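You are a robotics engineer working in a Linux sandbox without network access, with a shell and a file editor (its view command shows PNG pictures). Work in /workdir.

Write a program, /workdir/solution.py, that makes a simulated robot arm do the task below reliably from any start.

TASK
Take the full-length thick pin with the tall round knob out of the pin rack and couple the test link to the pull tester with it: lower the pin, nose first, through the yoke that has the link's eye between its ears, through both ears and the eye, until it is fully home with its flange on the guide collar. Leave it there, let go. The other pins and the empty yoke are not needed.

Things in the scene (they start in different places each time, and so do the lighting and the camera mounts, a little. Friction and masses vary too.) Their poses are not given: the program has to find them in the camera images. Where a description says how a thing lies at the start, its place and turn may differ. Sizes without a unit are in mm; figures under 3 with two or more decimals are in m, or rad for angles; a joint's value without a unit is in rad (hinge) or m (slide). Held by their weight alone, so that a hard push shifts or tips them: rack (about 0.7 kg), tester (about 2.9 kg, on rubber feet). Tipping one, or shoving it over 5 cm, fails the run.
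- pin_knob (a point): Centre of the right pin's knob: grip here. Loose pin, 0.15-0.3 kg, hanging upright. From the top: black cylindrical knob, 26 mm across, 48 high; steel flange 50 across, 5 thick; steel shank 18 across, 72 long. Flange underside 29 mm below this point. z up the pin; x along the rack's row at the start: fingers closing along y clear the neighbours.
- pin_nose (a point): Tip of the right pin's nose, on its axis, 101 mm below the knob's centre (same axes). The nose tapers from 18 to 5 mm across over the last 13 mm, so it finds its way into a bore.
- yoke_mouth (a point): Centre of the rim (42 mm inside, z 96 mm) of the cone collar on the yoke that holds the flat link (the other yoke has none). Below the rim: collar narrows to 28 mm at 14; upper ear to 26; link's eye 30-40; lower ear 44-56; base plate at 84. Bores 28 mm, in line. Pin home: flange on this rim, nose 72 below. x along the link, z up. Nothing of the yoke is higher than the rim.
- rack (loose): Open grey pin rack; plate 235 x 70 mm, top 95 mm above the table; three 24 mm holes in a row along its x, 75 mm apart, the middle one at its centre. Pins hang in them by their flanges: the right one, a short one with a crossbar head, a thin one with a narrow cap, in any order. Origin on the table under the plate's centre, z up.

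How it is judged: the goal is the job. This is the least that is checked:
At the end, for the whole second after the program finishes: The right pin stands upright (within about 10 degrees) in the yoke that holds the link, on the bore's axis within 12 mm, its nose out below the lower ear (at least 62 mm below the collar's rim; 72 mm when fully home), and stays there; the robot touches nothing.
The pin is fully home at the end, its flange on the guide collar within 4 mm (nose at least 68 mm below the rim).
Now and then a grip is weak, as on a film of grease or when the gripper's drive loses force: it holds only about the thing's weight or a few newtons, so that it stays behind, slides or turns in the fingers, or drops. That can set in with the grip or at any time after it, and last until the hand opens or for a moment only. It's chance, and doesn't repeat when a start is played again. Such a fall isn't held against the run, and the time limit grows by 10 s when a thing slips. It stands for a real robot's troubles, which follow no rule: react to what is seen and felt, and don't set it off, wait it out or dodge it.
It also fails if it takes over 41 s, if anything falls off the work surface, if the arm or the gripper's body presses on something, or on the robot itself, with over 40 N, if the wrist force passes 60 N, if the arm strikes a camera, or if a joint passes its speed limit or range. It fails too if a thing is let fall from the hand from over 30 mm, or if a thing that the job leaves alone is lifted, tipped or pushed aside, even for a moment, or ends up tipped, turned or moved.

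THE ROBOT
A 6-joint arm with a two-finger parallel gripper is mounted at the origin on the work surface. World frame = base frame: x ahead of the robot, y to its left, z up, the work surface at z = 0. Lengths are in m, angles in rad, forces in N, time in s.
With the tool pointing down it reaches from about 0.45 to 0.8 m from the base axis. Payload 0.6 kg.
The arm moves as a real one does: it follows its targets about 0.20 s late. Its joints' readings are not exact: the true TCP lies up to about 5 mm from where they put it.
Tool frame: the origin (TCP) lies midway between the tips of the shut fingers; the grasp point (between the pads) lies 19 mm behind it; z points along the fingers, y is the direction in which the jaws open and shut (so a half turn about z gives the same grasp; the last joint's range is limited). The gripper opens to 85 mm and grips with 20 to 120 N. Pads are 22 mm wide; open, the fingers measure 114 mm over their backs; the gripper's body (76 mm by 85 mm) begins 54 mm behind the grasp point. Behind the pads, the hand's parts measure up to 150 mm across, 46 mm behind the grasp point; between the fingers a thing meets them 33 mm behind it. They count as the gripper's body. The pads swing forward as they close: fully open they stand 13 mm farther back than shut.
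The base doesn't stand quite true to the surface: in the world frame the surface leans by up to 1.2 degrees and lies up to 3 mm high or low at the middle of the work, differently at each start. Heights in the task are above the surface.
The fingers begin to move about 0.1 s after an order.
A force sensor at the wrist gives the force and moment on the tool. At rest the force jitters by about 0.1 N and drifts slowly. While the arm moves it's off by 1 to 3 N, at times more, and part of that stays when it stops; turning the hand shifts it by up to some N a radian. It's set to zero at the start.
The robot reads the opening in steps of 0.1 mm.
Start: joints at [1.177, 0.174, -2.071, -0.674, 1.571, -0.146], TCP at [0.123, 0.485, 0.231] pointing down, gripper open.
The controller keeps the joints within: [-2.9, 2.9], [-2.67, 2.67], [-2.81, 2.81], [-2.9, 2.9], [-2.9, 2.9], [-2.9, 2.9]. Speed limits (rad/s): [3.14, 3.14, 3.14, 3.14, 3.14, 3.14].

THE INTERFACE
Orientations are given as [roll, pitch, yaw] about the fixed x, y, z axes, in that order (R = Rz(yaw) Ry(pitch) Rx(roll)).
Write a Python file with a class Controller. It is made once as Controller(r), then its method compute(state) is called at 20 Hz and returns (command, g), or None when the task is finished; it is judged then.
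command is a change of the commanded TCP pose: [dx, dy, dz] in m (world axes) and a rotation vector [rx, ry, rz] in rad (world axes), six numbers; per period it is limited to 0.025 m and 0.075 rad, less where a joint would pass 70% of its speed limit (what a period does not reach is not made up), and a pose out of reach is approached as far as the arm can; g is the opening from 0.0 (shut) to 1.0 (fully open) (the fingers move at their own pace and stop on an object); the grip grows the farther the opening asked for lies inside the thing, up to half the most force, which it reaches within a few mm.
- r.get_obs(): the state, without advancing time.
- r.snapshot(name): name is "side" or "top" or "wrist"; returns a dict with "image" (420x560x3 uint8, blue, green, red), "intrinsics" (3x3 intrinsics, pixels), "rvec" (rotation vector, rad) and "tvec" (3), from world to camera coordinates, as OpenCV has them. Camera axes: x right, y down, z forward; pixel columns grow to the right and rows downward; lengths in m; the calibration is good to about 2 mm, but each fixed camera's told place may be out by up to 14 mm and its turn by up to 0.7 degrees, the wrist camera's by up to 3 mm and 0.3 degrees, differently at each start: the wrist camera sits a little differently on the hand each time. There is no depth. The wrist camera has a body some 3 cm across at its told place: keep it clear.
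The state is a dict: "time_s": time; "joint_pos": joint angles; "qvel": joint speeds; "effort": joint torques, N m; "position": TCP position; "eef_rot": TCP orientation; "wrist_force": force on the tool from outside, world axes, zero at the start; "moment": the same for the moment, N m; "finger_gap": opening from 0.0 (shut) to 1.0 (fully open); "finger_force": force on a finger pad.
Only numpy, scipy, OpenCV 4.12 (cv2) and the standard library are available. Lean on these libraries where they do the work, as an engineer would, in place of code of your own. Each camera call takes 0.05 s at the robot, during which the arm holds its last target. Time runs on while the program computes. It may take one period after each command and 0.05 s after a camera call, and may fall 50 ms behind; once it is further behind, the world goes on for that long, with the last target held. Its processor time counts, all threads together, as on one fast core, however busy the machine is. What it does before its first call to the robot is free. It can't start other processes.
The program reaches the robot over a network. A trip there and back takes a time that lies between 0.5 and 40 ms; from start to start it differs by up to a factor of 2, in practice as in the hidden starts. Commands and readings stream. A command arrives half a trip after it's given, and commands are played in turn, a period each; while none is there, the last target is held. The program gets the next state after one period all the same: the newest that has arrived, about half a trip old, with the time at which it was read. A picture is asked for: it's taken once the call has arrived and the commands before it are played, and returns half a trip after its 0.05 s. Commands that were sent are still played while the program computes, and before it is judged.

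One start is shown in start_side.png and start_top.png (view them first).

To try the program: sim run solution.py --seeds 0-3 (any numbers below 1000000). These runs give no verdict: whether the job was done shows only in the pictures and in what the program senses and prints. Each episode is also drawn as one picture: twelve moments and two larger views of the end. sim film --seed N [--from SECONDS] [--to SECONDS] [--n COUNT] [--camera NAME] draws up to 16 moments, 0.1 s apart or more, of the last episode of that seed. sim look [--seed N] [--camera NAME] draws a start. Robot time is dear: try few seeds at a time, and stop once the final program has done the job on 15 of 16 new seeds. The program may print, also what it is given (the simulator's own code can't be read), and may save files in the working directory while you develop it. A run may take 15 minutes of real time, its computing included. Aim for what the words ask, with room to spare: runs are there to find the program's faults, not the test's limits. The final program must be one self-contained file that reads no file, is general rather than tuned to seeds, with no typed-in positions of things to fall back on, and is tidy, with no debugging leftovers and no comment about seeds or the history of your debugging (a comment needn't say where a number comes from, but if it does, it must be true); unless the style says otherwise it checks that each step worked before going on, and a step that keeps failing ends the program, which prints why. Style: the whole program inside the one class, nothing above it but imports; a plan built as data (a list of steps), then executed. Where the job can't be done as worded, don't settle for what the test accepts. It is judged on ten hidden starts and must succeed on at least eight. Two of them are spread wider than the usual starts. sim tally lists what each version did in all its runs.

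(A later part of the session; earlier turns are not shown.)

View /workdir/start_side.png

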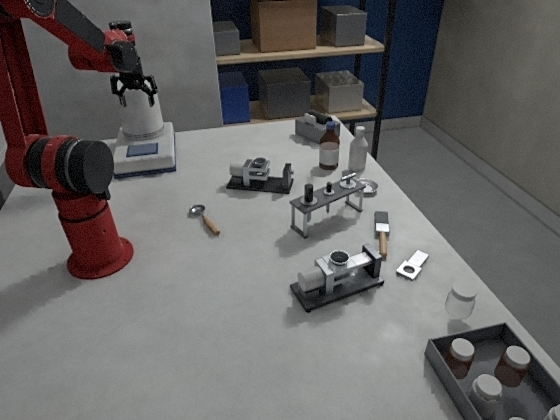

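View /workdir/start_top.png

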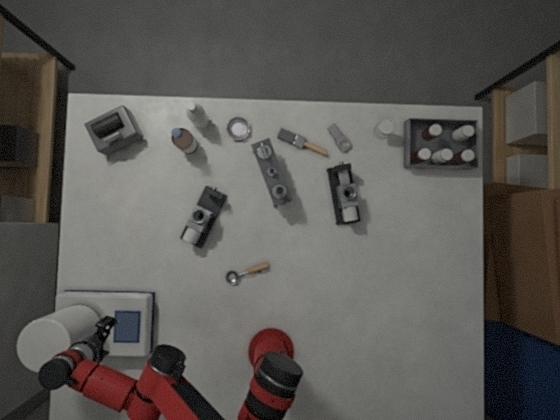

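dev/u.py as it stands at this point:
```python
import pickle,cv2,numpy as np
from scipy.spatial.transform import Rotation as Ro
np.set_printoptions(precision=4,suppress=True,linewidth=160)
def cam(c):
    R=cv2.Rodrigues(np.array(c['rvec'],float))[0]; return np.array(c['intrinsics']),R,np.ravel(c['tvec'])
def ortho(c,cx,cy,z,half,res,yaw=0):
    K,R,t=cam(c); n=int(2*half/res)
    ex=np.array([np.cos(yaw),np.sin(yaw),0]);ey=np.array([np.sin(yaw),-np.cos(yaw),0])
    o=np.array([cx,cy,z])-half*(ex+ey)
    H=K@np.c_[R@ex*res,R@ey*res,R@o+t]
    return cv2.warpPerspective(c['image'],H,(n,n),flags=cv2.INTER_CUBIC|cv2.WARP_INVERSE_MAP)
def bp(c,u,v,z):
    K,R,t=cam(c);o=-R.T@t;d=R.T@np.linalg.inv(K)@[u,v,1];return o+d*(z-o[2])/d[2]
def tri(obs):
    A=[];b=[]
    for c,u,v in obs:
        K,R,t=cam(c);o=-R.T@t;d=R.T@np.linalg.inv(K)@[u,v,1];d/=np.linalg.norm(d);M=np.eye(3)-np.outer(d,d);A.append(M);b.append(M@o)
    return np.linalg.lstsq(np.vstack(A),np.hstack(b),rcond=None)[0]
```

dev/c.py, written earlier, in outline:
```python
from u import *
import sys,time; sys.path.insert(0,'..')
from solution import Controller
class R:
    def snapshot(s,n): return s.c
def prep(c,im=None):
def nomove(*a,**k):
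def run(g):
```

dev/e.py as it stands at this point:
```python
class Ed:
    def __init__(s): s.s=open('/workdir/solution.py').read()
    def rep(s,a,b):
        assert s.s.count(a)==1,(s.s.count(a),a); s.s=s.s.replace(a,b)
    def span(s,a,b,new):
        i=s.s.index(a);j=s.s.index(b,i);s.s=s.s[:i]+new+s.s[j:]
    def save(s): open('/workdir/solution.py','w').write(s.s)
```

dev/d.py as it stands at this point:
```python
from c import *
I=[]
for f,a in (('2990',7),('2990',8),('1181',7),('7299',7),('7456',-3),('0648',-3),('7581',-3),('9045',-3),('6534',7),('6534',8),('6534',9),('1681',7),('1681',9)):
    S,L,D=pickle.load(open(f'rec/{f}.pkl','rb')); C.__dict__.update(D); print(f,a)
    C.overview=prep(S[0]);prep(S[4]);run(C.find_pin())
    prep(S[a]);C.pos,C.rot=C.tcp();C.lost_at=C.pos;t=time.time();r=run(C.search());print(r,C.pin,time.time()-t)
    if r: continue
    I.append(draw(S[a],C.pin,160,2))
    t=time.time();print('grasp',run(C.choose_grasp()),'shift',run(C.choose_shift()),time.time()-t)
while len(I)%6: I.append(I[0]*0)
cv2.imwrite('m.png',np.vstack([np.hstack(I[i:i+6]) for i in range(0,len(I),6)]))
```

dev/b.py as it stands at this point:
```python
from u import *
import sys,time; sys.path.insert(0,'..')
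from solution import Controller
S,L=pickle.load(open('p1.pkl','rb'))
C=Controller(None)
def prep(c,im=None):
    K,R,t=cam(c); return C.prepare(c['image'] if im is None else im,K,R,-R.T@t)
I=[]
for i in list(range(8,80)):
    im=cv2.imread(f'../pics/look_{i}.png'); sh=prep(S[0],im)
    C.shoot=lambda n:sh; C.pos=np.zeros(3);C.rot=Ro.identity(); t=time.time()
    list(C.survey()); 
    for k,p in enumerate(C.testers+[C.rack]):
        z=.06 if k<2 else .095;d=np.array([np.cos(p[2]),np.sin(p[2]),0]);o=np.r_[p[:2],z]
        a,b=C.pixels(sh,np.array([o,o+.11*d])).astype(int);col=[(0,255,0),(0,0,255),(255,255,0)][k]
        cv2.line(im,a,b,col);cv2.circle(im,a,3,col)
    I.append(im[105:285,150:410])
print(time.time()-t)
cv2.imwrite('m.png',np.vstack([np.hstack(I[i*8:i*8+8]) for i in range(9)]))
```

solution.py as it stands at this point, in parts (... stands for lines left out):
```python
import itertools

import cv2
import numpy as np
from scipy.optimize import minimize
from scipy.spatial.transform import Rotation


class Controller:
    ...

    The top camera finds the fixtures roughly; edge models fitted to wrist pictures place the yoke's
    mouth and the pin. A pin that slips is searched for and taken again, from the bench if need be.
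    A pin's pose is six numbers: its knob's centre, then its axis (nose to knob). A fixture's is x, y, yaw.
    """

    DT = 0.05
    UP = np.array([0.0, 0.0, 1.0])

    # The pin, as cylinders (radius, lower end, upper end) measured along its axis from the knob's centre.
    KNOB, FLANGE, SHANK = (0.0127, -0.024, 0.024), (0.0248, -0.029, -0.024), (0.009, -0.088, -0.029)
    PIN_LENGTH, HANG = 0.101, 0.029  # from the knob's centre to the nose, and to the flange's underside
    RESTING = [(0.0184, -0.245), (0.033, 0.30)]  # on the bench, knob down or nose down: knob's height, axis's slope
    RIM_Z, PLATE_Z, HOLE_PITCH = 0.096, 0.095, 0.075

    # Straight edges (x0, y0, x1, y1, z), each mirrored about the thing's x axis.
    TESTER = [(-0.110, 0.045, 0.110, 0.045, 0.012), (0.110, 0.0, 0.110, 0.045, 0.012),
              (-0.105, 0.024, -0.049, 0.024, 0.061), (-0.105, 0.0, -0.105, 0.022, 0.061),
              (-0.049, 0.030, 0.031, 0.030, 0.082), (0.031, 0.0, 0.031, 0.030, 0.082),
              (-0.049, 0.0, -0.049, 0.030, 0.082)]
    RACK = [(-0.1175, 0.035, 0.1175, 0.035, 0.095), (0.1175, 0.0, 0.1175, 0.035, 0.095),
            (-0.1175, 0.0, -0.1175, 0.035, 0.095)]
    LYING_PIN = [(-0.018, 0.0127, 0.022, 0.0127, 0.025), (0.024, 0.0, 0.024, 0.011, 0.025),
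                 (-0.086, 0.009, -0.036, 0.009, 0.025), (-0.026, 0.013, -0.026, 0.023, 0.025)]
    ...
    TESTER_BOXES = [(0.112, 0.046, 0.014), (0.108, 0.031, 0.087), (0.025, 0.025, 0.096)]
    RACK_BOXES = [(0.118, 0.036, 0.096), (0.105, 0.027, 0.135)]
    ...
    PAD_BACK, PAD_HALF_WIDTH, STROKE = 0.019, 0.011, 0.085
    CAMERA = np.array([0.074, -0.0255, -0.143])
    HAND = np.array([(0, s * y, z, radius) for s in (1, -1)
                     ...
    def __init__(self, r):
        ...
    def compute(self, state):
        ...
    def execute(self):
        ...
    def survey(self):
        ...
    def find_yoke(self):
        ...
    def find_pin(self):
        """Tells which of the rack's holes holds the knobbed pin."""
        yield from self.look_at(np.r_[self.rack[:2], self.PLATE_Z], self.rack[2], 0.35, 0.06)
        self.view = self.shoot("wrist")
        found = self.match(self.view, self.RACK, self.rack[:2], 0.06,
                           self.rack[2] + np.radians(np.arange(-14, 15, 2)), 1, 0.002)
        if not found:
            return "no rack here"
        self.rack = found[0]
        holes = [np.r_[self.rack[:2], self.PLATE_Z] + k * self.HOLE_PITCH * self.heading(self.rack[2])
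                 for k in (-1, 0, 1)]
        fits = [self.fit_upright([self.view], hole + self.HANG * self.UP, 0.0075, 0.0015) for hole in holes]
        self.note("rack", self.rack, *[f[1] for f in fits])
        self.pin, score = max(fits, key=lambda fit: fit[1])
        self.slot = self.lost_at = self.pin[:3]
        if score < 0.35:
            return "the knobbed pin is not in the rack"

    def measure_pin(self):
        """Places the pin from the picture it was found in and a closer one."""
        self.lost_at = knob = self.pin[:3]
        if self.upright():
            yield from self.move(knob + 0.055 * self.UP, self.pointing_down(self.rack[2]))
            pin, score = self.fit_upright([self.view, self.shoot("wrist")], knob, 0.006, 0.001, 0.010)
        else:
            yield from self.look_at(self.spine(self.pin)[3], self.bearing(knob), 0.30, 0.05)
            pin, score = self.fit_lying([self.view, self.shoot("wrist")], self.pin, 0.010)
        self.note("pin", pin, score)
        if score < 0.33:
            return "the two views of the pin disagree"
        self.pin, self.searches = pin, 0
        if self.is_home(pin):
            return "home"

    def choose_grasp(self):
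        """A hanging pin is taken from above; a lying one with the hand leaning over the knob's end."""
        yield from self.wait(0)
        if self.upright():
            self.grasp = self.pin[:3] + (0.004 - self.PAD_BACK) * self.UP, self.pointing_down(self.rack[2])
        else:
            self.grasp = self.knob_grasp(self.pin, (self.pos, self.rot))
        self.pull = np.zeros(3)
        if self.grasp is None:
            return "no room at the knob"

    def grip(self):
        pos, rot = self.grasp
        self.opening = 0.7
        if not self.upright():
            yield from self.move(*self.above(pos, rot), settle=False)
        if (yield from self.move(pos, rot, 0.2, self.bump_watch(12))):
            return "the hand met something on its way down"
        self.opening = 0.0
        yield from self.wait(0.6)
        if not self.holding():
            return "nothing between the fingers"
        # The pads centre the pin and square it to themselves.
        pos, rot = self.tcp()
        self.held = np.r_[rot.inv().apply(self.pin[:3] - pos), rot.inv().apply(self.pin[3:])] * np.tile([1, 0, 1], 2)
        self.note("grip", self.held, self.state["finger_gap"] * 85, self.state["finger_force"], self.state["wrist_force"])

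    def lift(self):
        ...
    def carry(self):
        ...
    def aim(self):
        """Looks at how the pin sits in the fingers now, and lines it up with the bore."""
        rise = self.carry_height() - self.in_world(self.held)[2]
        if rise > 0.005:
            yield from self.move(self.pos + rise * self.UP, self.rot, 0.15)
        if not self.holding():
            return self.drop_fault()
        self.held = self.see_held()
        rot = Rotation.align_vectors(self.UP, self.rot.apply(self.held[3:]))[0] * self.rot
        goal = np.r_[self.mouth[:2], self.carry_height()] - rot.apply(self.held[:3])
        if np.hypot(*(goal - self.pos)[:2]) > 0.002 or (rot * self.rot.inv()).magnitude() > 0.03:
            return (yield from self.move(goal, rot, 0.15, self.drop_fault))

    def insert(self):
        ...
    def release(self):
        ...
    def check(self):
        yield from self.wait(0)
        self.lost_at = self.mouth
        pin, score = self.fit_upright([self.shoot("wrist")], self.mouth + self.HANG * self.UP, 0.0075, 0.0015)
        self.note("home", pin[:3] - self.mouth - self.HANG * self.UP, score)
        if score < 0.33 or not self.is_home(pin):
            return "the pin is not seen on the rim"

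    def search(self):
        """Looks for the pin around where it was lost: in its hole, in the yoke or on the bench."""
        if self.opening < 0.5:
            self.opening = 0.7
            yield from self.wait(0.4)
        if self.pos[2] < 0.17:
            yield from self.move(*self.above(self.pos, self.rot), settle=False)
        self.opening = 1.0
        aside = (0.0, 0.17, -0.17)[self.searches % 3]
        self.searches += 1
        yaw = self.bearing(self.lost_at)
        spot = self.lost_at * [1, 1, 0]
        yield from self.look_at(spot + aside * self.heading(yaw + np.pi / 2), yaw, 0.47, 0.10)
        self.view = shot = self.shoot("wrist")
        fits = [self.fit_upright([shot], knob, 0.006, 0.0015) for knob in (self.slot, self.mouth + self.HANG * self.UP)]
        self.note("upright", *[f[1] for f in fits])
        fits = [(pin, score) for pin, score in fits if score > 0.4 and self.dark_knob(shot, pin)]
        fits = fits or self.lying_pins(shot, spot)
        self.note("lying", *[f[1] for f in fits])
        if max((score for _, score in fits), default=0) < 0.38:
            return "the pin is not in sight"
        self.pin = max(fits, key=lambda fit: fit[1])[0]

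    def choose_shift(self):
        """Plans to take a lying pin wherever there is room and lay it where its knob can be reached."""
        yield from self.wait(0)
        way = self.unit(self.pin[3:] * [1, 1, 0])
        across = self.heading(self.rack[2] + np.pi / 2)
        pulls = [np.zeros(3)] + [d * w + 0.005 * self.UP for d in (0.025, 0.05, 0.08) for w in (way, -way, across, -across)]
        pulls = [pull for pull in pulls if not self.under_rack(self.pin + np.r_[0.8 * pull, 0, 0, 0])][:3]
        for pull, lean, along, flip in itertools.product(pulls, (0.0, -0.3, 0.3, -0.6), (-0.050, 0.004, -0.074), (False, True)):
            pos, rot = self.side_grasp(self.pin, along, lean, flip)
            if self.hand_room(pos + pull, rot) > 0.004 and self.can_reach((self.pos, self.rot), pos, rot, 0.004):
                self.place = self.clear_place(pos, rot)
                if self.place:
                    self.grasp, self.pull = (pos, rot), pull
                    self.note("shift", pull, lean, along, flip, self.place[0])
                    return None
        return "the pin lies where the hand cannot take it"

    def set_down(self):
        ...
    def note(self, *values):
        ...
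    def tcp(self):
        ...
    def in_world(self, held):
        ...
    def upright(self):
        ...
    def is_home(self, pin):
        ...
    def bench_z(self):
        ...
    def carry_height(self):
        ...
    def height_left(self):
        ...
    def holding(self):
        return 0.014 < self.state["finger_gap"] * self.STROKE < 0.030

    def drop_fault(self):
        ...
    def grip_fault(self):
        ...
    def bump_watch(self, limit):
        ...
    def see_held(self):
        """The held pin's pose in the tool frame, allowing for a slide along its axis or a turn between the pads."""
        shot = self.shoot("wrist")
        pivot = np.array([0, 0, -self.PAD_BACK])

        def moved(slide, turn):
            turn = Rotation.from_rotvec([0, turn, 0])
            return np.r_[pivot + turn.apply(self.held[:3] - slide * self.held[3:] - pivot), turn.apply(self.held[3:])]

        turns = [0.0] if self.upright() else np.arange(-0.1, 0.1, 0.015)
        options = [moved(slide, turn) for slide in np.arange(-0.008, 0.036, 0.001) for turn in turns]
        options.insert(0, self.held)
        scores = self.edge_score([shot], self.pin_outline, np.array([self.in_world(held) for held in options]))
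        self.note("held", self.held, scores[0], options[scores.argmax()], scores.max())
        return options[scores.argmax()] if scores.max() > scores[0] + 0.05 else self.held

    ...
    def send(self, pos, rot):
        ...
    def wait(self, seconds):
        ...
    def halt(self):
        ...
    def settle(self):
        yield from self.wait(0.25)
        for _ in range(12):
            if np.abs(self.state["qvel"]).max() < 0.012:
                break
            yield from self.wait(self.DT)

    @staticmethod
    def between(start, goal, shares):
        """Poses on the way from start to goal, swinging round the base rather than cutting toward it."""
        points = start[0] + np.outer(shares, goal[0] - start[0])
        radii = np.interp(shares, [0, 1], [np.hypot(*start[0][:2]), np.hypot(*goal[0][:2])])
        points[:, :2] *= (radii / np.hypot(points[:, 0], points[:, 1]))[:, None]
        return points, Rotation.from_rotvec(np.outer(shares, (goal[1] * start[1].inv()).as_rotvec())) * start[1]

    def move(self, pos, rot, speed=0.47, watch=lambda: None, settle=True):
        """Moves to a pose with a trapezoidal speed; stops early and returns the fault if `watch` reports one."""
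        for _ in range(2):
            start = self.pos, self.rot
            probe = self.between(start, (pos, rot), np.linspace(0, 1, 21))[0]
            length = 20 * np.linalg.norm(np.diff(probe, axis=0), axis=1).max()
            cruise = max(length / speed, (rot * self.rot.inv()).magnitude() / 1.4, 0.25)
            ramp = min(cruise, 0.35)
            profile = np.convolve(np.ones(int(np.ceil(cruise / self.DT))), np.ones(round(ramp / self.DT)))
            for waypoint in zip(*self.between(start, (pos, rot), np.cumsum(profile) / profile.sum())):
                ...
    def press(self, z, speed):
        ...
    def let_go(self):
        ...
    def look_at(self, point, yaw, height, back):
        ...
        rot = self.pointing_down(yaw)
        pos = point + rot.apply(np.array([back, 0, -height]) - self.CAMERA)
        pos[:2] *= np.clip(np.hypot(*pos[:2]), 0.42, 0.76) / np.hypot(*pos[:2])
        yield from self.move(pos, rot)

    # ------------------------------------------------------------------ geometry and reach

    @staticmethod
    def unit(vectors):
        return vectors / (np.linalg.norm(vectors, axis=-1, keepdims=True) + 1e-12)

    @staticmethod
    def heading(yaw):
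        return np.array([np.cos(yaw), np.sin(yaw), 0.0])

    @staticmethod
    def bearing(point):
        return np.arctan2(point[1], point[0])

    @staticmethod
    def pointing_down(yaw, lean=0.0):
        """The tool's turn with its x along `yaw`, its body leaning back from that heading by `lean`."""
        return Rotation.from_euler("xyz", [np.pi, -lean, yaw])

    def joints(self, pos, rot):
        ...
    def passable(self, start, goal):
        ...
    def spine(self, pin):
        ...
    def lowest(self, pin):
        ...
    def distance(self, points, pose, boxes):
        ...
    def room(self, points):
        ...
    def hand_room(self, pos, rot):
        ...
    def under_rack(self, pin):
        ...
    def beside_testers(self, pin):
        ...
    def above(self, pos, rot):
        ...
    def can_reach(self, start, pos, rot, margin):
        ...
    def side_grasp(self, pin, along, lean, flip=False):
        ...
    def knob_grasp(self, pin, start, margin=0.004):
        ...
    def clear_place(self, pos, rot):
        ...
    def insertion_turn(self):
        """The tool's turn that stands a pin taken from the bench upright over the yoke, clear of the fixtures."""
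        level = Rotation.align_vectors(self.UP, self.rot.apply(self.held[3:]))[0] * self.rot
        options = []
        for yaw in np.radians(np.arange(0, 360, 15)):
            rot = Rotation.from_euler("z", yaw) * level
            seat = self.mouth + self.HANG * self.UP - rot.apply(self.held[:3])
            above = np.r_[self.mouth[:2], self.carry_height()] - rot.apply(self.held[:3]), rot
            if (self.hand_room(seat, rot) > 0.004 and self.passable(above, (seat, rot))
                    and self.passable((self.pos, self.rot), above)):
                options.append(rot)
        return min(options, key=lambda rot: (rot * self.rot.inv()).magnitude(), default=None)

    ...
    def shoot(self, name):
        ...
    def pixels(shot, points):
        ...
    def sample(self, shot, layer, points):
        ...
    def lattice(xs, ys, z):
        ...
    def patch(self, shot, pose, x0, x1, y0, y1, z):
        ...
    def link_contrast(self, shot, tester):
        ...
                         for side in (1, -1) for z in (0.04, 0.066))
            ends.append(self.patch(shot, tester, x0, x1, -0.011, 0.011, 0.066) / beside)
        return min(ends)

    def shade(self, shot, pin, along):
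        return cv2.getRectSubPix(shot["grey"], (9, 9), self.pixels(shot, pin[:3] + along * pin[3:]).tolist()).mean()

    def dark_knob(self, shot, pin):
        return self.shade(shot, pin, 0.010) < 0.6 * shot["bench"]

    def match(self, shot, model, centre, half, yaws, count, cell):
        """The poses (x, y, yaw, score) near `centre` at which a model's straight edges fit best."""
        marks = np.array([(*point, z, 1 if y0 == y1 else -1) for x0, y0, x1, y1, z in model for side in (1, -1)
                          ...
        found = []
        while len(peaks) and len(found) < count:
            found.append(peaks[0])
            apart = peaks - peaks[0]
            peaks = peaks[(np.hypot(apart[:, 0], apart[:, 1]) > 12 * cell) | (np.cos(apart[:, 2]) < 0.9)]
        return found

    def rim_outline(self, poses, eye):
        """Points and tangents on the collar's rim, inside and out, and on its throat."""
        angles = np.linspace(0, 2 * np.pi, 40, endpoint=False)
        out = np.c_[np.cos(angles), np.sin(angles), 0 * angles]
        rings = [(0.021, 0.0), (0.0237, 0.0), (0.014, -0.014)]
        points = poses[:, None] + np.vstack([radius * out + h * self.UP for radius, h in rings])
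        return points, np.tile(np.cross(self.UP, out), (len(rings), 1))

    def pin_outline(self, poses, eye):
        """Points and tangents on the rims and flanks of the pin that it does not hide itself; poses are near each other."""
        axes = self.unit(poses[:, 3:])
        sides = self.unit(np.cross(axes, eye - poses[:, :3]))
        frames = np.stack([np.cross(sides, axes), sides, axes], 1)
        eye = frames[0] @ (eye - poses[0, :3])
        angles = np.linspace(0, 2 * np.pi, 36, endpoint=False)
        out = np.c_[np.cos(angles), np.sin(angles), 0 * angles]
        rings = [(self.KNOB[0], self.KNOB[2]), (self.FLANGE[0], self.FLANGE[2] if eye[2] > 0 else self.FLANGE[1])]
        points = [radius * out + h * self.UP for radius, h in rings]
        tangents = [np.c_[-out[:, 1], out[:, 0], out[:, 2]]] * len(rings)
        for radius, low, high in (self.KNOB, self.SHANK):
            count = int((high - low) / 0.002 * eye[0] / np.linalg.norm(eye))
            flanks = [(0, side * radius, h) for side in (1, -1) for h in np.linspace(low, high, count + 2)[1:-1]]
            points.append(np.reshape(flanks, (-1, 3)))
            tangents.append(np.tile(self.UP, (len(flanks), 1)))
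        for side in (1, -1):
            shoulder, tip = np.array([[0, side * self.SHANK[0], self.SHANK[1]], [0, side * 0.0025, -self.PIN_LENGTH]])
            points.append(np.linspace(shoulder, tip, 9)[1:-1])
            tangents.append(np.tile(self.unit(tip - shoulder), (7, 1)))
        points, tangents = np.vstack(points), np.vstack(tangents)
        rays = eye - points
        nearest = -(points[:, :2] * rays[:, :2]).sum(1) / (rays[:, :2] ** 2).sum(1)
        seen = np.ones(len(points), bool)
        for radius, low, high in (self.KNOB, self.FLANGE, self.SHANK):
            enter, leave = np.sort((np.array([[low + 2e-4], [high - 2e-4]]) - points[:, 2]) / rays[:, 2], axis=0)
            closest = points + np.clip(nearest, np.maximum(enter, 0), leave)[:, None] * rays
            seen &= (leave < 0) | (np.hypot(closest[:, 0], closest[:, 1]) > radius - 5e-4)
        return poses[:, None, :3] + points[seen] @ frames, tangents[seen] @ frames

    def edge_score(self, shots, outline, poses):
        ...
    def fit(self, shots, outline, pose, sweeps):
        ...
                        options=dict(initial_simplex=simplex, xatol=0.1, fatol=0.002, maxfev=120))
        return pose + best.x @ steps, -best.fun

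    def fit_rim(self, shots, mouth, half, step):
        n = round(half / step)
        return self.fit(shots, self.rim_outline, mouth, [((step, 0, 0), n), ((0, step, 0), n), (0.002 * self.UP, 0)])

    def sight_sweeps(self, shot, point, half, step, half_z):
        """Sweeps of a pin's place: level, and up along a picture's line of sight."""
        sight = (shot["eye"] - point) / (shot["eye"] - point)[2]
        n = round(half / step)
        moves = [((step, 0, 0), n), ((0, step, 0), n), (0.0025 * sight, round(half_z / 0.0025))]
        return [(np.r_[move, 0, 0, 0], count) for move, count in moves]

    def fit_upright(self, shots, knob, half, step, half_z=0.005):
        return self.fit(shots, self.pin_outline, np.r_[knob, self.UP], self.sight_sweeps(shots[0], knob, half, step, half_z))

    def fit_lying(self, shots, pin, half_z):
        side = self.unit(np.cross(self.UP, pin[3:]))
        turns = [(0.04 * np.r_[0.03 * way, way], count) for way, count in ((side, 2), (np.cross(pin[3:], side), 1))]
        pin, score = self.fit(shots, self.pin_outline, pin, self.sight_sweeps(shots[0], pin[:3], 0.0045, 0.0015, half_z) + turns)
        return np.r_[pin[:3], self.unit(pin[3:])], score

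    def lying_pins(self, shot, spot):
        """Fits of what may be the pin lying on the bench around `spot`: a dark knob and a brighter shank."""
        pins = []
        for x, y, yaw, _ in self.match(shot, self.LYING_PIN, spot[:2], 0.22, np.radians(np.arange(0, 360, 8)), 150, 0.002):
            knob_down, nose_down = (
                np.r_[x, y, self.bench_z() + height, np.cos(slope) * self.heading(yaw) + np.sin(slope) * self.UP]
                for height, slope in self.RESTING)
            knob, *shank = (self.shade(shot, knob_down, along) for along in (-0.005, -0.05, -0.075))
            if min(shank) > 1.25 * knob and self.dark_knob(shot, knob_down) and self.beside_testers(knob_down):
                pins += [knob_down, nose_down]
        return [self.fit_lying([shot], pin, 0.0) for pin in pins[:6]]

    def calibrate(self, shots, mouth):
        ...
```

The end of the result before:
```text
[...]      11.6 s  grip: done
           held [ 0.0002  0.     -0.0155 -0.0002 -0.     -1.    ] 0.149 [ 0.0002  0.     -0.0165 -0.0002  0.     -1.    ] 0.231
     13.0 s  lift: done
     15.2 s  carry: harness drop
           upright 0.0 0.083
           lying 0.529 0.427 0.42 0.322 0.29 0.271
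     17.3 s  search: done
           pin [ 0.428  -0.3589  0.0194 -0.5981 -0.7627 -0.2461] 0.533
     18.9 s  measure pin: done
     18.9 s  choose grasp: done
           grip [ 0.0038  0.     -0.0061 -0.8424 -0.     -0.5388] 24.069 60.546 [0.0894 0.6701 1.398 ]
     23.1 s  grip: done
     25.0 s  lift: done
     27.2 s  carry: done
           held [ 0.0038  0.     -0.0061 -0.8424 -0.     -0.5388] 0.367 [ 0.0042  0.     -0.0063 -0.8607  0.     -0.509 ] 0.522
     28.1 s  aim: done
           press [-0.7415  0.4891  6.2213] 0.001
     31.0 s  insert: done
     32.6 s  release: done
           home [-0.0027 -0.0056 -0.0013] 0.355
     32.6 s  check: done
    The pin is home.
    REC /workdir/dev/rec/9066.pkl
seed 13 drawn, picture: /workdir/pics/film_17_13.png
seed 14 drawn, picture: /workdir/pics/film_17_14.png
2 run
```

```bash
cd /workdir/dev; python3 -c "
from u import *
rows=[]
for f in '2237 9066'.split():
    S,L,D=pickle.load(open(f'rec/{f}.pkl','rb'))
    I=[cv2.convertScaleAbs(S[i]['image'],alpha=1.3) for i in (5,9,10,-1)]
    rows.append(np.hstack(I))
cv2.imwrite('m.png',np.vstack(rows))
"
```

View /workdir/dev/m.png

View /workdir/pics/film_17_14.png

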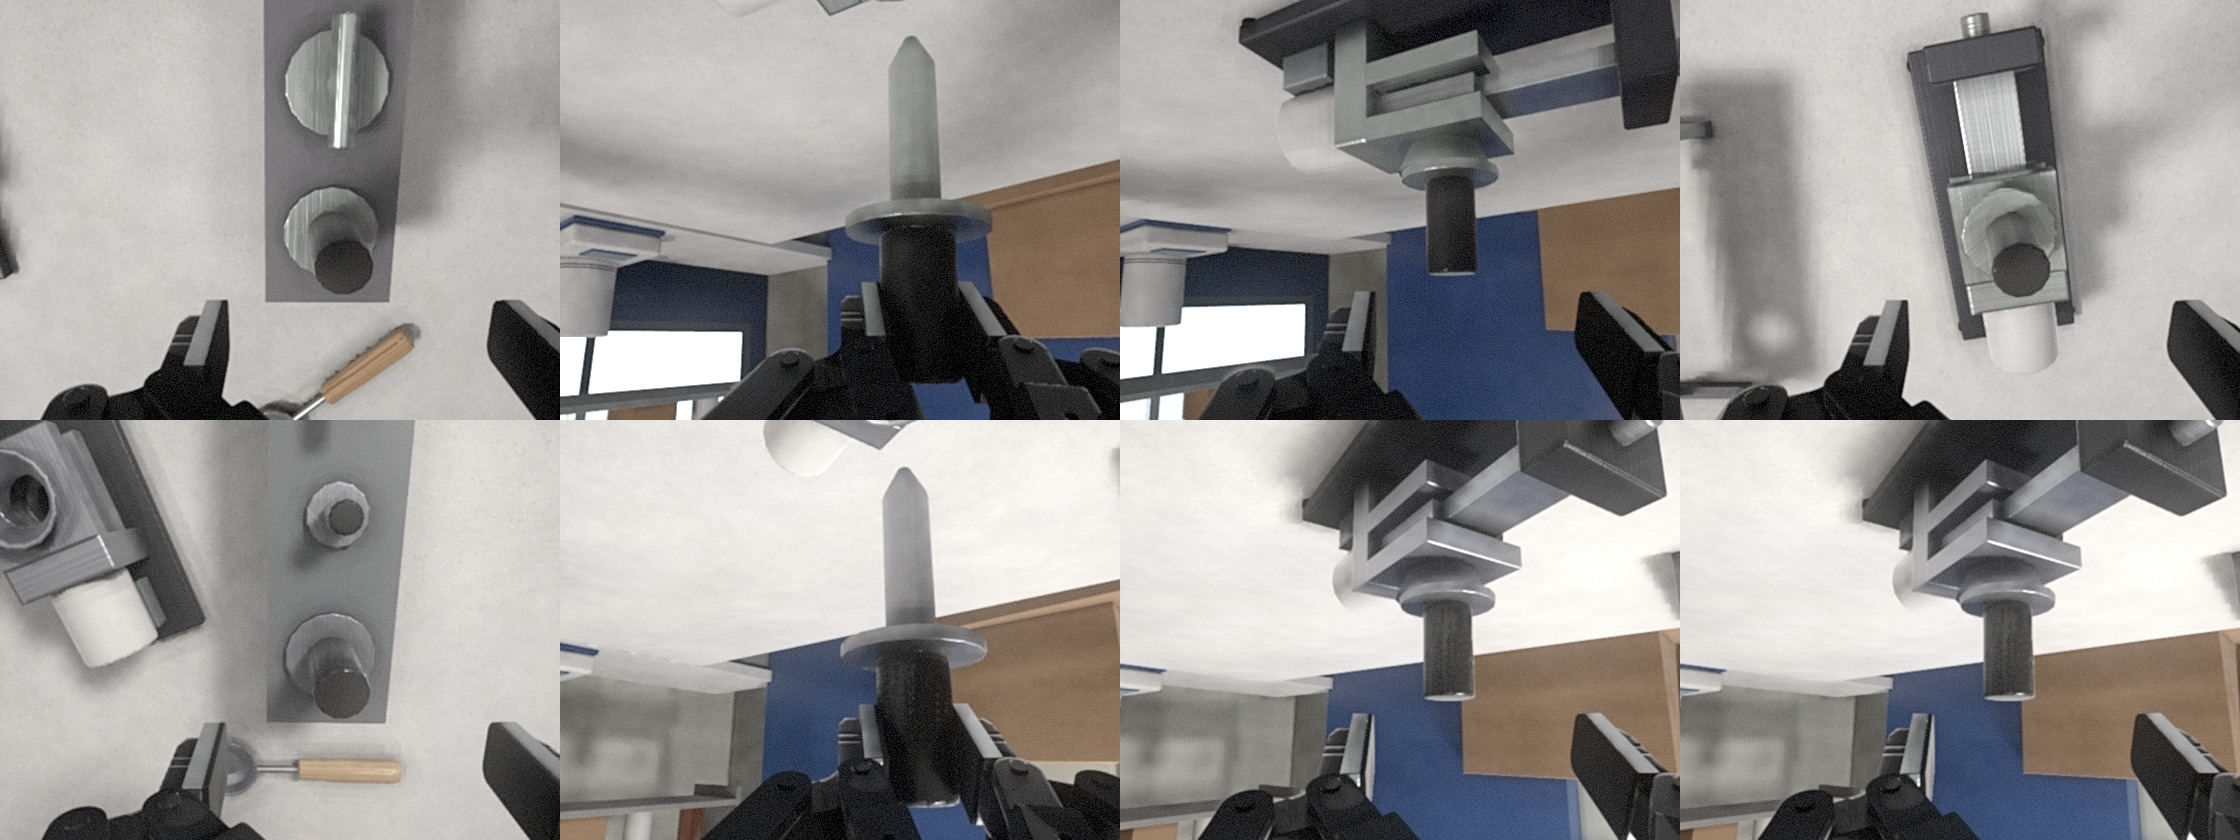

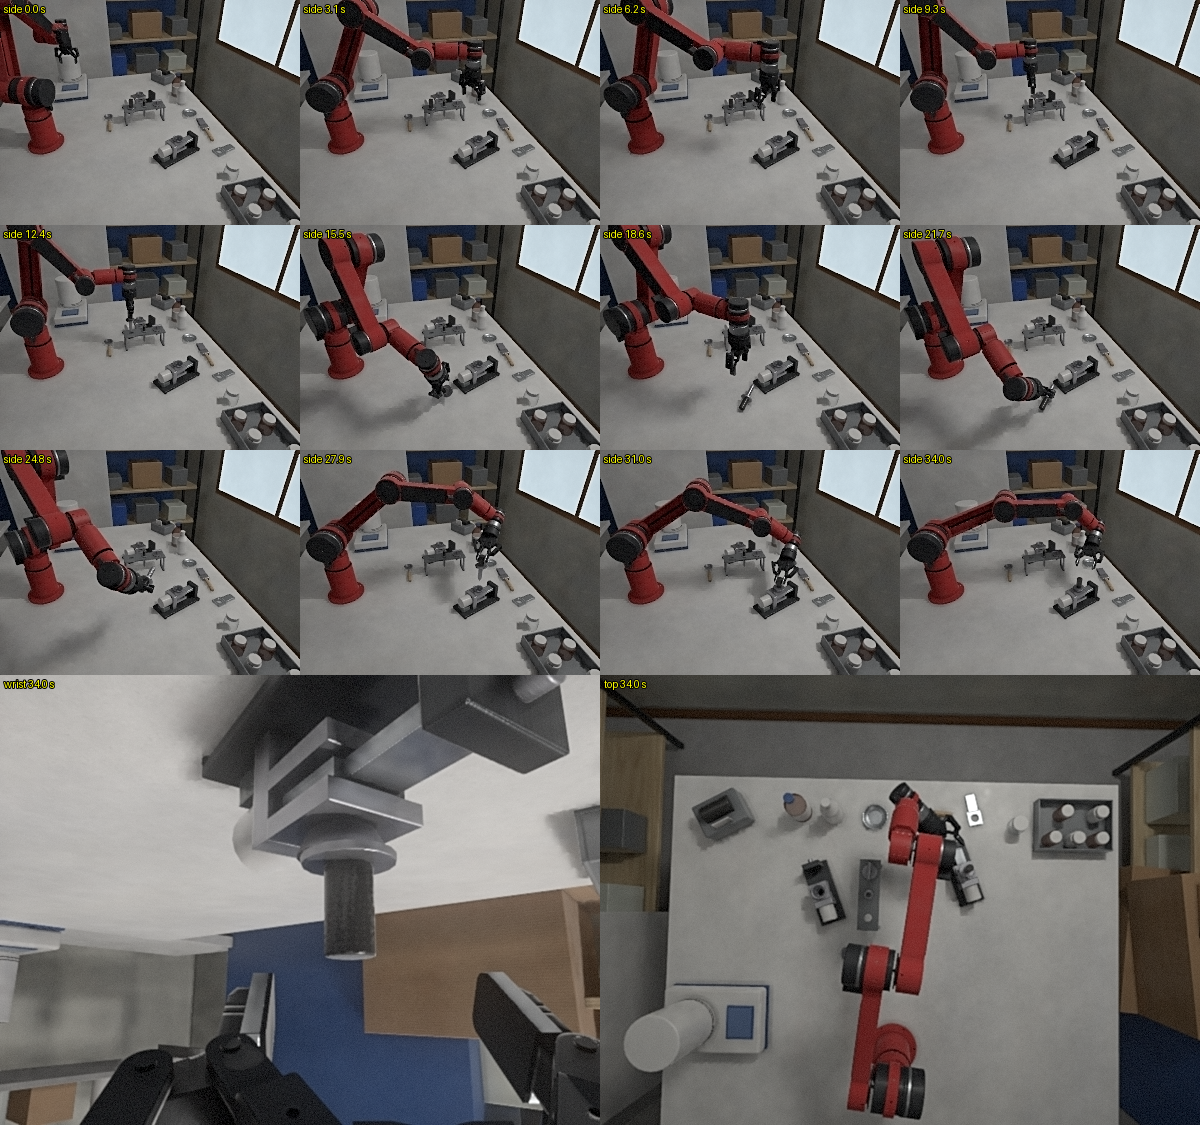

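```bash
cd /workdir/dev; cat > f.py <<'E'
from c import *
import glob
def ring(r,h):
    def f(poses,eye):
        a=np.linspace(0,2*np.pi,40,endpoint=False);o=np.c_[np.cos(a),np.sin(a),0*a]
        return poses[:,None,:3]+r*o+h*C.UP,np.cross(C.UP,o)
    return f
C.note=lambda *a:0
for f in sorted(glob.glob('rec/*')):
    S,L,D=pickle.load(open(f,'rb')); C.__dict__.update(D)
    prep(S[4]);run(C.find_pin());sh=C.view;row=[]
    for k in (-1,0,1):
        h=np.r_[C.rack[:2],.124]+k*.075*C.heading(C.rack[2]);p,s=C.fit_upright([sh],h,.0075,.0015)
        a=np.linspace(0,6.28,24);pts=p[:3]+[0,0,.024]+.0105*np.c_[np.cos(a),np.sin(a),0*a]
        g=C.sample(sh,'grey',pts[None])[0]
        row.append((s,C.edge_score([sh],ring(.0127,.024),p[None])[0],C.edge_score([sh],ring(.0248,-.024),p[None])[0],np.percentile(g,80)/sh['bench'],np.std(np.log(g+10))))
    print(f[4:8],*[np.round(r,2) for r in sorted(row,reverse=True)])
E
python3 f.py
```

```text
0648 [0.72 0.77 0.63 0.33 0.08] [0.29 0.44 0.08 0.46 0.16] [0.27 0.13 0.2  0.66 0.39]
1181 [0.69 0.65 0.58 0.34 0.07] [0.37 0.72 0.   0.72 0.14] [ 0.28 -0.11  0.64  0.73  0.2 ]
1681 [0.62 0.62 0.52 0.33 0.18] [0.29 0.51 0.04 0.86 0.16] [ 0.28 -0.04  0.63  0.81  0.24]
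2237 [0.7  0.66 0.57 0.4  0.08] [0.39 0.77 0.   0.81 0.16] [ 0.33 -0.04  0.6   0.8   0.29]
2990 [0.65 0.64 0.52 0.38 0.1 ] [0.36 0.6  0.05 0.69 0.3 ] [ 0.21 -0.12  0.52  0.71  0.27]
6534 [0.89 0.88 0.86 0.33 0.07] [ 0.3  -0.02  0.6   0.64  0.16] [0.29 0.38 0.05 0.58 0.31]
6988 [0.72 0.81 0.66 0.37 0.04] [0.36 0.7  0.02 0.66 0.14] [0.25 0.14 0.11 0.64 0.22]
7299 [0.73 0.58 0.64 0.65 0.1 ] [ 0.34  0.72 -0.04  0.72  0.11] [ 0.29 -0.11  0.7   0.81  0.14]
7456 [0.62 0.6  0.39 0.42 0.14] [0.28 0.42 0.08 0.74 0.3 ] [ 0.19 -0.13  0.42  0.8   0.28]
7581 [0.77 0.77 0.68 0.26 0.1 ] [0.4  0.76 0.   0.58 0.06] [0.2  0.08 0.04 1.03 0.24]
9045 [0.83 0.84 0.83 0.32 0.09] [ 0.32 -0.06  0.69  0.79  0.18] [0.18 0.06 0.01 0.7  0.35]
9066 [0.46 0.46 0.37 0.37 0.09] [0.32 0.53 0.05 0.68 0.23] [ 0.27 -0.05  0.55  0.77  0.23]
```

```bash
cd /workdir/dev; cat > edit11.py <<'E'
from e import Ed
e=Ed()
e.span('    def pin_outline','        points, tangents = np.vstack(points), np.vstack(tangents)','''    def pin_outline(self, poses, eye, parts=("knob", "flange", "shank")):
        """Points and tangents on the pin's rims and flanks, less those it hides itself in the first pose."""
        axes = self.unit(poses[:, 3:])
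        sides = self.unit(np.cross(axes, eye - poses[:, :3]))
        frames = np.stack([np.cross(sides, axes), sides, axes], 1)
        eye = frames[0] @ (eye - poses[0, :3])
        (knob_r, knob_low, knob_high), (shank_r, shank_low, shank_high) = self.KNOB, self.SHANK
        rings = dict(knob=(knob_r, knob_high), flange=(self.FLANGE[0], self.FLANGE[2 if eye[2] > 0 else 1]))
        flanks = dict(knob=[(knob_r, knob_low, knob_r, knob_high)],
                      shank=[(shank_r, shank_low, shank_r, shank_high), (0.0025, -self.PIN_LENGTH, shank_r, shank_low)])
        points, tangents = [], []
        for part in parts:
            if part in rings:
                ring, tangent = self.circle(*rings[part])
                points.append(ring)
                tangents.append(tangent)
            for (r0, h0, r1, h1), side in itertools.product(flanks.get(part, []), (1, -1)):
                start, end = np.array([[0, side * r0, h0], [0, side * r1, h1]])
                count = int((h1 - h0) / 0.002 * self.unit(eye)[0])
                points.append(np.linspace(start, end, count + 2)[1:-1])
                tangents.append(np.tile(self.unit(end - start), (count, 1)))
''')
e.span('    def rim_outline','    def pin_outline','''    @staticmethod
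    def circle(radius, z):
        angles = np.linspace(0, 2 * np.pi, 40, endpoint=False)
        cos, sin, zero = np.cos(angles), np.sin(angles), np.zeros(40)
        return np.c_[radius * cos, radius * sin, zero + z], np.c_[-sin, cos, zero]

    def rim_outline(self, poses, eye):
        """Points and tangents on the collar's rim, inside and out, and on its throat."""
        points, tangents = zip(self.circle(0.021, 0.0), self.circle(0.0237, 0.0), self.circle(0.014, -0.014))
        return poses[:, None] + np.vstack(points), np.vstack(tangents)

''')
e.span('    def sight_sweeps','    def fit_lying','''    def sight_sweeps(self, shot, point, half, step, half_z):
        """Sweeps of a pin's place: level, and upward (along the line of sight, if the picture looks down)."""
        sight = self.unit(shot["eye"] - point)
        upward = sight / sight[2] if sight[2] > 0.7 else self.UP
        n = round(half / step)
        moves = [((step, 0, 0), n), ((0, step, 0), n), (0.0025 * upward, round(half_z / 0.0025))]
        return [(np.r_[move, 0, 0, 0], count) for move, count in moves]

    def fit_upright(self, shots, knob, half, step, half_z=0.005):
        """Fits a hanging pin. The score is the worse of knob and flange: each other pin resembles only one of them."""
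        head = ("knob", "flange")
        pin, _ = self.fit(shots, partial(self.pin_outline, parts=head), np.r_[knob, self.UP],
                          self.sight_sweeps(shots[0], knob, half, step, half_z))
        return pin, min(self.edge_score(shots, partial(self.pin_outline, parts=[part]), pin[None])[0] for part in head)

''')
e.rep("import itertools\n","import itertools\nfrom functools import partial\n")
e.rep("        if score < 0.35:\n            return \"the knobbed","        if score < self.SEEN:\n            return \"the knobbed")
e.rep("        if score < 0.33:\n","        if score < (self.SEEN if self.upright() else self.SEEN_LYING):\n")
e.rep("if score < 0.33 or not self.is_home","if score < self.SEEN or not self.is_home")
e.span("        fits = [(pin, score) for pin, score in fits if score > 0.4","    def choose_shift",'''        fits = [fit for fit in fits if fit[1] > self.SEEN] or [
            fit for fit in self.lying_pins(shot, spot) if fit[1] > self.SEEN_LYING]
        self.note("fits", *[f[1] for f in fits])
        if not fits:
            return "the pin is not in sight"
        self.pin = max(fits, key=lambda fit: fit[1])[0]

''')
e.rep("    UP = np.array([0.0, 0.0, 1.0])\n","    UP = np.array([0.0, 0.0, 1.0])\n    SEEN, SEEN_LYING = 0.22, 0.38  # the least edge scores that count as a sighting of the pin\n")
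e.span("    def dark_knob","    def match","")
e.rep("self.dark_knob(shot, knob_down)",'knob < 0.6 * shot["bench"]')
e.rep("for along in (-0.005, -0.05, -0.075)","for along in (0.0, -0.05, -0.075)")
e.rep("np.arange(-0.1, 0.1, 0.015)","np.arange(-0.25, 0.25, 0.02)")
e.rep('''                options.append(rot)
        return min(options, key=lambda rot: (rot * self.rot.inv()).magnitude(), default=None)''','''                # Beyond the fixtures the bench is cluttered: keep the wrist from reaching out over it.
                overreach = max(0, np.hypot(*(seat + rot.apply([0, 0, -0.23]))[:2]) - 0.68)
                options.append(((rot * self.rot.inv()).magnitude() + 15 * overreach, rot))
        return min(options, key=lambda option: option[0])[1] if options else None''')
e.rep('''        if not self.holding():
            return "nothing between the fingers"''','''        if abs(self.state["finger_gap"] * self.STROKE - self.width) > 0.004:
            return "the fingers did not close on the pin"''')
e.rep("        self.pull = np.zeros(3)\n","        self.pull, self.width = np.zeros(3), 2 * self.KNOB[0]\n")
e.rep("                    self.grasp, self.pull = (pos, rot), pull\n","                    self.grasp, self.pull = (pos, rot), pull\n                    self.width = 2 * (self.KNOB if along > 0 else self.SHANK)[0]\n")
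e.rep('''        return 0.014 < self.state["finger_gap"] * self.STROKE < 0.030''','''        return abs(self.state["finger_gap"] * self.STROKE - self.width) < 0.004''')
e.rep('''        if abs(self.state["finger_gap"] * self.STROKE - self.width) > 0.004:''','''        if not self.holding():''')
e.save()
E
python3 edit11.py; python3 d.py | grep -e rack -e upright -e fits -e '^[0-9]' | sed 's/\[.*\]//' | paste - - - -; cat > g.py <<'E'
from c import *
for f,k in (('2237',10),('9066',10),('6988',-1)):
    S,L,D=pickle.load(open(f'rec/{f}.pkl','rb')); C.__dict__.update(D);prep(S[k]);print(run(C.check()))
for f,k in (('2237',3),('9066',3),('6988',3),('6988',-2),('1181',3),('1681',3)):
    S,L,D=pickle.load(open(f'rec/{f}.pkl','rb')); C.__dict__.update(D);prep(S[k]);print('empty',run(C.check()))
import glob
for f in glob.glob('rec/*'):
    S,L,D=pickle.load(open(f,'rb')); C.__dict__.update(D);prep(S[4]);run(C.find_pin());prep(S[5]);run(C.measure_pin())
out=[];S,L=pickle.load(open('p1.pkl','rb'));I=[]
for i in range(8,80):
    im=cv2.imread(f'../pics/look_{i}.png');prep(S[0],im); run(C.survey()); out.append([C.link_contrast(C.overview,t) for t in C.testers]+[C.testers[0][1],C.testers[1][1],C.rack[1]])
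o=np.array(out);print(o.min(0),o.max(0),np.all((o[:,2]-o[:,4])*(o[:,3]-o[:,4])<0),o[:,2].round(1))
E
python3 g.py
```

```text
2990 7	     rack  0.618 0.05 0.136	     upright 0.009 0.272	     fits 0.272
2990 8	     rack  0.618 0.05 0.136	     upright 0.026 -0.064	     fits
1181 7	     rack  0.696 -0.076 0.003	     upright 0.013 0.052	     fits 0.624 0.463
7299 7	     rack  0.699 -0.043 -0.028	     upright 0.047 0.108	     fits
7456 -3	     rack  0.448 0.042 -0.096	     upright -0.0 0.0	     fits 0.657 0.451
0648 -3	     rack  0.228 0.103 0.631	     upright 0.06 0.022	     fits 0.564 0.403 0.393
7581 -3	     rack  -0.096 0.723 0.151	     upright 0.002 0.0	     fits 0.657 0.459
9045 -3	     rack  0.139 0.009 0.828	     upright 0.012 -0.029	     fits
6534 7	     rack  0.071 0.858 -0.007	     upright 0.12 0.141	     fits 0.425
6534 8	     rack  0.071 0.858 -0.007	     upright 0.0 -0.059	     fits
6534 9	     rack  0.071 0.858 -0.007	     upright 0.004 -0.033	     fits
1681 7	     rack  0.559 -0.008 0.039	     upright 0.017 0.284	     fits 0.284
1681 9	     rack  0.559 -0.008 0.039	     upright 0.0 0.053	     fits 0.656 0.506
     home [ 0.0017  0.0014 -0.0024] 0.574
None
     home [-0.0006 -0.0036  0.0005] 0.561
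None
     home [ 0.0026 -0.0022 -0.0018] 0.402
None
     home [-0.0022 -0.0059 -0.0029] 0.011
empty the pin is not seen on the rim
     home [-0.0038  0.0005  0.002 ] -0.048
empty the pin is not seen on the rim
     home [ 0.0045 -0.0075  0.0002] 0.158
empty the pin is not seen on the rim
     home [-0.0013  0.0049 -0.0042] 0.11
empty the pin is not seen on the rim
     home [0.0004 0.0072 0.0012] 0.041
empty the pin is not seen on the rim
     home [ 0.0028 -0.0047 -0.0032] 0.116
empty the pin is not seen on the rim
     rack [ 0.5143 -0.0342 -0.0524  0.8058] -0.096 0.723 0.151
     pin [ 0.5146 -0.0349  0.1282  0.      0.      1.    ] 0.703
     rack [ 0.6558 -0.161  -0.1396  0.6205] 0.559 -0.008 0.039
     pin [ 0.5845 -0.1505  0.1289  0.      0.      1.    ] 0.6
     rack [0.4752 0.0862 0.2967 0.6535] 0.071 0.858 -0.007
     pin [0.4716 0.0841 0.1198 0.     0.     1.    ] 0.843
     rack [0.53   0.088  0.     0.5502] 0.369 0.066 -0.03
     pin [0.454  0.0894 0.1208 0.     0.     1.    ] 0.46
     rack [0.5493 0.028  0.1222 0.7511] 0.696 -0.076 0.003
     pin [0.4749 0.0199 0.1236 0.     0.     1.    ] 0.722
     rack [ 0.5599 -0.0262 -0.0175  0.8726] 0.139 0.009 0.828
     pin [ 0.6361 -0.028   0.1246  0.      0.      1.    ] 0.696
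     rack [0.5828 0.0542 0.2443 0.6006] 0.243 0.674 0.043
     pin [0.5835 0.0546 0.124  0.     0.     1.    ] 0.631
     rack [ 0.5977 -0.0555 -0.2967  0.6639] 0.228 0.103 0.631
     pin [ 0.6688 -0.0793  0.1231  0.      0.      1.    ] 0.569
     rack [ 0.5036  0.0369 -0.4014  0.7619] 0.672 0.005 0.006
     pin [0.4337 0.0675 0.1253 0.     0.     1.    ] 0.679
     rack [ 0.6279 -0.0733 -0.8901  0.7333] 0.699 -0.043 -0.028
     pin [ 0.5796 -0.0117  0.1227  0.      0.      1.    ] 0.649
     rack [ 0.6026 -0.0907 -0.4363  0.6233] 0.618 0.05 0.136
     pin [ 0.5339 -0.0605  0.1237  0.      0.      1.    ] 0.565
     rack [ 0.5782  0.0438 -0.1745  0.7506] 0.448 0.042 -0.096
     pin [0.5037 0.0573 0.1226 0.     0.     1.    ] 0.52
[ 1.9508  0.6228 -0.435  -0.3679 -0.1654] [7.3199 1.688  0.45   0.3586 0.1499] True [ 0.2 -0.3  0.4 -0.3  0.2 -0.3  0.4 -0.2  0.5 -0.2  0.2  0.3 -0.3 -0.2 -0.2  0.2 -0.3  0.3 -0.4 -0.2 -0.4  0.4 -0.4  0.3 -0.4  0.1  0.3 -0.3  0.2  0.3  0.2
 -0.3 -0.3 -0.3  0.3 -0.4  0.2 -0.2  0.2 -0.2 -0.3  0.4  0.3  0.3  0.3  0.3  0.3  0.3  0.2  0.3  0.3 -0.3 -0.2 -0.4 -0.3 -0.4  0.3  0.2 -0.3 -0.2 -0.4 -0.2
 -0.3 -0.3 -0.3 -0.4 -0.2 -0.3  0.2  0.2  0.2  0.4]
```

```bash
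cd /workdir/dev; cat > edit12.py <<'E'
from e import Ed
e=Ed()
e.rep("0.22, 0.38  #","0.32, 0.38  #")
e.rep("        if score < self.SEEN:\n            return \"the knobbed","        if score < 0.8 * self.SEEN:\n            return \"the knobbed")
e.span("        fits = [fit for fit in fits if fit[1] > self.SEEN] or",'        self.note("fits"','''        fits = [fit for fit in fits if fit[1] > self.SEEN]
        if all(score < 0.45 for _, score in fits):
            fits += [fit for fit in self.lying_pins(shot, spot) if fit[1] > self.SEEN_LYING]
''')
e.save()
E
python3 edit12.py
cat > h4.py <<'E'

_B2=Controller
class Controller(_B2):
    t0=None;t1=None;phase=None
    def key(s): return int(abs(np.sum(s.shots[0]['tvec']))*1e6)
    def lift(s):
        s.phase='lift'; s.z0=s.pos[2]; f=yield from super().lift(); s.phase=None; return f
    def carry(s):
        s.true=s.mouth.copy(); a=s.key()%628/100; s.mouth=s.mouth+.010*s.heading(a); print('offset dir',a-s.rack[2])
        f=yield from super().carry()
        if s.key()%2:
            s.opening=.33; yield from s.wait(.1); s.opening=0; yield from s.wait(.4); print('loosened')
        return f
    def check(s):
        s.mouth=s.true; return (yield from super().check())
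    def compute(s,st):
        if s.phase=='lift' and s.t0 is None and st['position'][2]>s.z0+.09: s.t0=st['time_s']
        if s.t0 and st['time_s']-s.t0<.3: st=dict(st,finger_force=10)
        return super().compute(st)
E
cd ..; cat solution.py dev/wrap.py dev/h4.py > dev/t.py;  sim run dev/t.py --seeds 15-17
```

```text
seed 15: ran (37.52 s, 1.94 s of it while the program computed)
  peaks (forces smoothed over 0.04 s; joint_speed as a share of its limit): {'wrist_N': 11.3, 'joint_speed': 0.44}
  printed:
      0.1 s  survey: done
           link 3.633 [ 0.4816  0.2496 -0.4712  0.5217] [0.4819 0.2463 0.0966] 0.666
           mouth [0.4866 0.2463 0.098 ] [ 0.0041 -0.0018 -0.0005] 0.608
      5.9 s  find yoke: done
           rack [ 0.5484 -0.0058 -0.2618  0.6425] 0.478 0.063 0.046
      7.3 s  find pin: done
           pin [0.4756 0.0127 0.1223 0.     0.     1.    ] 0.551
      8.6 s  measure pin: done
      8.6 s  choose grasp: done
           grip [ 0.0002  0.     -0.0154  0.0002 -0.     -1.    ] 24.631 59.276 [ 0.2173 -1.9729  2.4396]
     10.5 s  grip: done
     13.5 s  lift: the grip is weak
           upright 0.688 0.0
           fits 0.688
     15.6 s  search: done
           pin [0.4767 0.0125 0.1221 0.     0.     1.    ] 0.607
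     16.8 s  measure pin: done
     16.8 s  choose grasp: done
           grip [ 0.0002  0.     -0.0155  0.0002 -0.     -1.    ] 24.631 59.288 [ 0.583  -1.6018  2.4475]
     18.5 s  grip: done
           held [ 0.0002  0.     -0.0155  0.0002 -0.     -1.    ] 0.184 [ 0.0002  0.     -0.0155  0.0002 -0.     -1.    ] 0.184
     19.9 s  lift: done
    offset dir 4.271799387799149
    loosened
     21.7 s  carry: done
     21.7 s  aim: the pin slipped out
           upright 0.11 0.515
           fits 0.515
     23.5 s  search: done
           pin [0.4887 0.2441 0.1276 0.     0.     1.    ] 0.508
     24.9 s  measure pin: done
     24.9 s  choose grasp: done
           grip [ 0.0002  0.     -0.0153  0.     -0.     -1.    ] 24.631 59.234 [ 0.5558 -2.2612  1.9154]
     26.6 s  grip: done
           held [ 0.0002  0.     -0.0153  0.     -0.     -1.    ] 0.18 [ 0.0002  0.     -0.0153  0.     -0.     -1.    ] 0.18
     28.0 s  lift: done
    offset dir 4.271799387799149
    loosened
     29.3 s  carry: done
     29.3 s  aim: the pin slipped out
           upright 0.021 -0.071
           fits
     31.1 s  search: the pin is not in sight
           upright 0.0 0.035
           fits
     32.7 s  search: the pin is not in sight
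           upright 0.022 0.093
           fits
     34.5 s  search: the pin is not in sight
           upright 0.102 -0.052
           fits
     35.9 s  search: the pin is not in sight
    Giving up at 'search': the pin is not in sight.
    REC /workdir/dev/rec/5081.pkl
seed 16: ran (29.35 s, 0.58 s of it while the program computed)
  peaks (forces smoothed over 0.04 s; joint_speed as a share of its limit): {'wrist_N': 10.49, 'joint_speed': 0.44}
  printed:
      0.1 s  survey: done
           link 3.101 [ 0.5637 -0.291   3.0369  0.5798] [ 0.5799 -0.2934  0.0975] 0.541
           mouth [ 0.584  -0.2952  0.099 ] [ 0.0022 -0.0033 -0.001 ] 0.545
      7.9 s  find yoke: done
           rack [ 0.622  -0.0604 -0.6981  0.6046] -0.116 0.08 0.755
      9.2 s  find pin: done
           pin [ 0.6786 -0.1102  0.1306  0.      0.      1.    ] 0.592
     10.4 s  measure pin: done
     10.4 s  choose grasp: done
           grip [-0.0003  0.     -0.0157 -0.0002 -0.     -1.    ] 24.631 59.165 [-2.8048  3.7838  1.1014]
     12.1 s  grip: done
     15.1 s  lift: the grip is weak
           upright 0.616 0.091
           fits 0.616
     17.2 s  search: done
           pin [ 0.6802 -0.1115  0.1295  0.      0.      1.    ] 0.626
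     18.5 s  measure pin: done
     18.5 s  choose grasp: done
           grip [ 0.0003  0.     -0.0153 -0.     -0.     -1.    ] 24.631 59.28 [-2.3341  3.7729  1.2887]
     20.2 s  grip: done
           held [ 0.0003  0.     -0.0153 -0.     -0.     -1.    ] 0.089 [ 0.0003  0.     -0.0173 -0.      0.     -1.    ] 0.143
     21.5 s  lift: done
    offset dir 0.8381317007977318
     22.8 s  carry: done
           held [ 0.0003  0.     -0.0153 -0.     -0.     -1.    ] 0.114 [ 0.0003  0.     -0.0203 -0.      0.     -1.    ] 0.167
     22.8 s  aim: done
           press [-8.6608 -2.0449  8.9353] 0.011
           press [-0.9337  1.402   8.3151] 0.008
           held [ 0.0003  0.     -0.0203 -0.      0.     -1.    ] 0.165 [ 0.0003  0.     -0.0203 -0.      0.     -1.    ] 0.165
     26.5 s  insert: done
     28.0 s  release: done
           home [ 0.0026 -0.0011 -0.001 ] 0.324
     28.0 s  check: done
    The pin is home.
    REC /workdir/dev/rec/1022.pkl
seed 17: ran (25.77 s, 0.94 s of it while the program computed)
  peaks (forces smoothed over 0.04 s; joint_speed as a share of its limit): {'wrist_N': 11.11, 'joint_speed': 0.45}
  printed:
      0.1 s  survey: done
           link 2.988 [ 0.508   0.3081 -0.1047  0.4937] [0.5088 0.3021 0.0972] 0.634
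           mouth [0.5097 0.3037 0.1019] [ 0.0003 -0.0005 -0.0001] 0.596
      5.0 s  find yoke: done
           rack [ 0.5519  0.0154 -0.2967  0.6601] 0.582 0.196 0.13
      6.5 s  find pin: done
           pin [0.4789 0.0346 0.1244 0.     0.     1.    ] 0.519
      7.7 s  measure pin: done
      7.7 s  choose grasp: done
           grip [ 0.0001  0.     -0.0154  0.0004  0.     -1.    ] 24.631 59.464 [ 1.3267 -1.2297  2.4445]
      9.4 s  grip: done
     12.4 s  lift: the grip is weak
           upright 0.606 0.0
           fits 0.606
     14.4 s  search: done
           pin [0.48   0.035  0.1254 0.     0.     1.    ] 0.533
     15.6 s  measure pin: done
     15.6 s  choose grasp: done
           grip [ 0.0001  0.     -0.0153  0.0002 -0.     -1.    ] 24.631 59.443 [ 1.2918 -1.1409  2.1436]
     17.3 s  grip: done
           held [ 0.0001  0.     -0.0153  0.0002 -0.     -1.    ] 0.313 [ 0.0001  0.     -0.0163  0.0002  0.     -1.    ] 0.342
     18.7 s  lift: done
    offset dir 4.846705972839036
    loosened
     20.7 s  carry: done
     20.7 s  aim: the pin slipped out
           upright 0.066 0.409
           fits 0.409
     22.5 s  search: done
           pin [0.5075 0.302  0.1312 0.     0.     1.    ] 0.372
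     24.4 s  measure pin: home
    The pin is home.
    REC /workdir/dev/rec/6971.pkl
seed 15 drawn, picture: /workdir/pics/film_20_15.png
seed 16 drawn, picture: /workdir/pics/film_20_16.png
seed 17 drawn, picture: /workdir/pics/film_20_17.png
3 run
```

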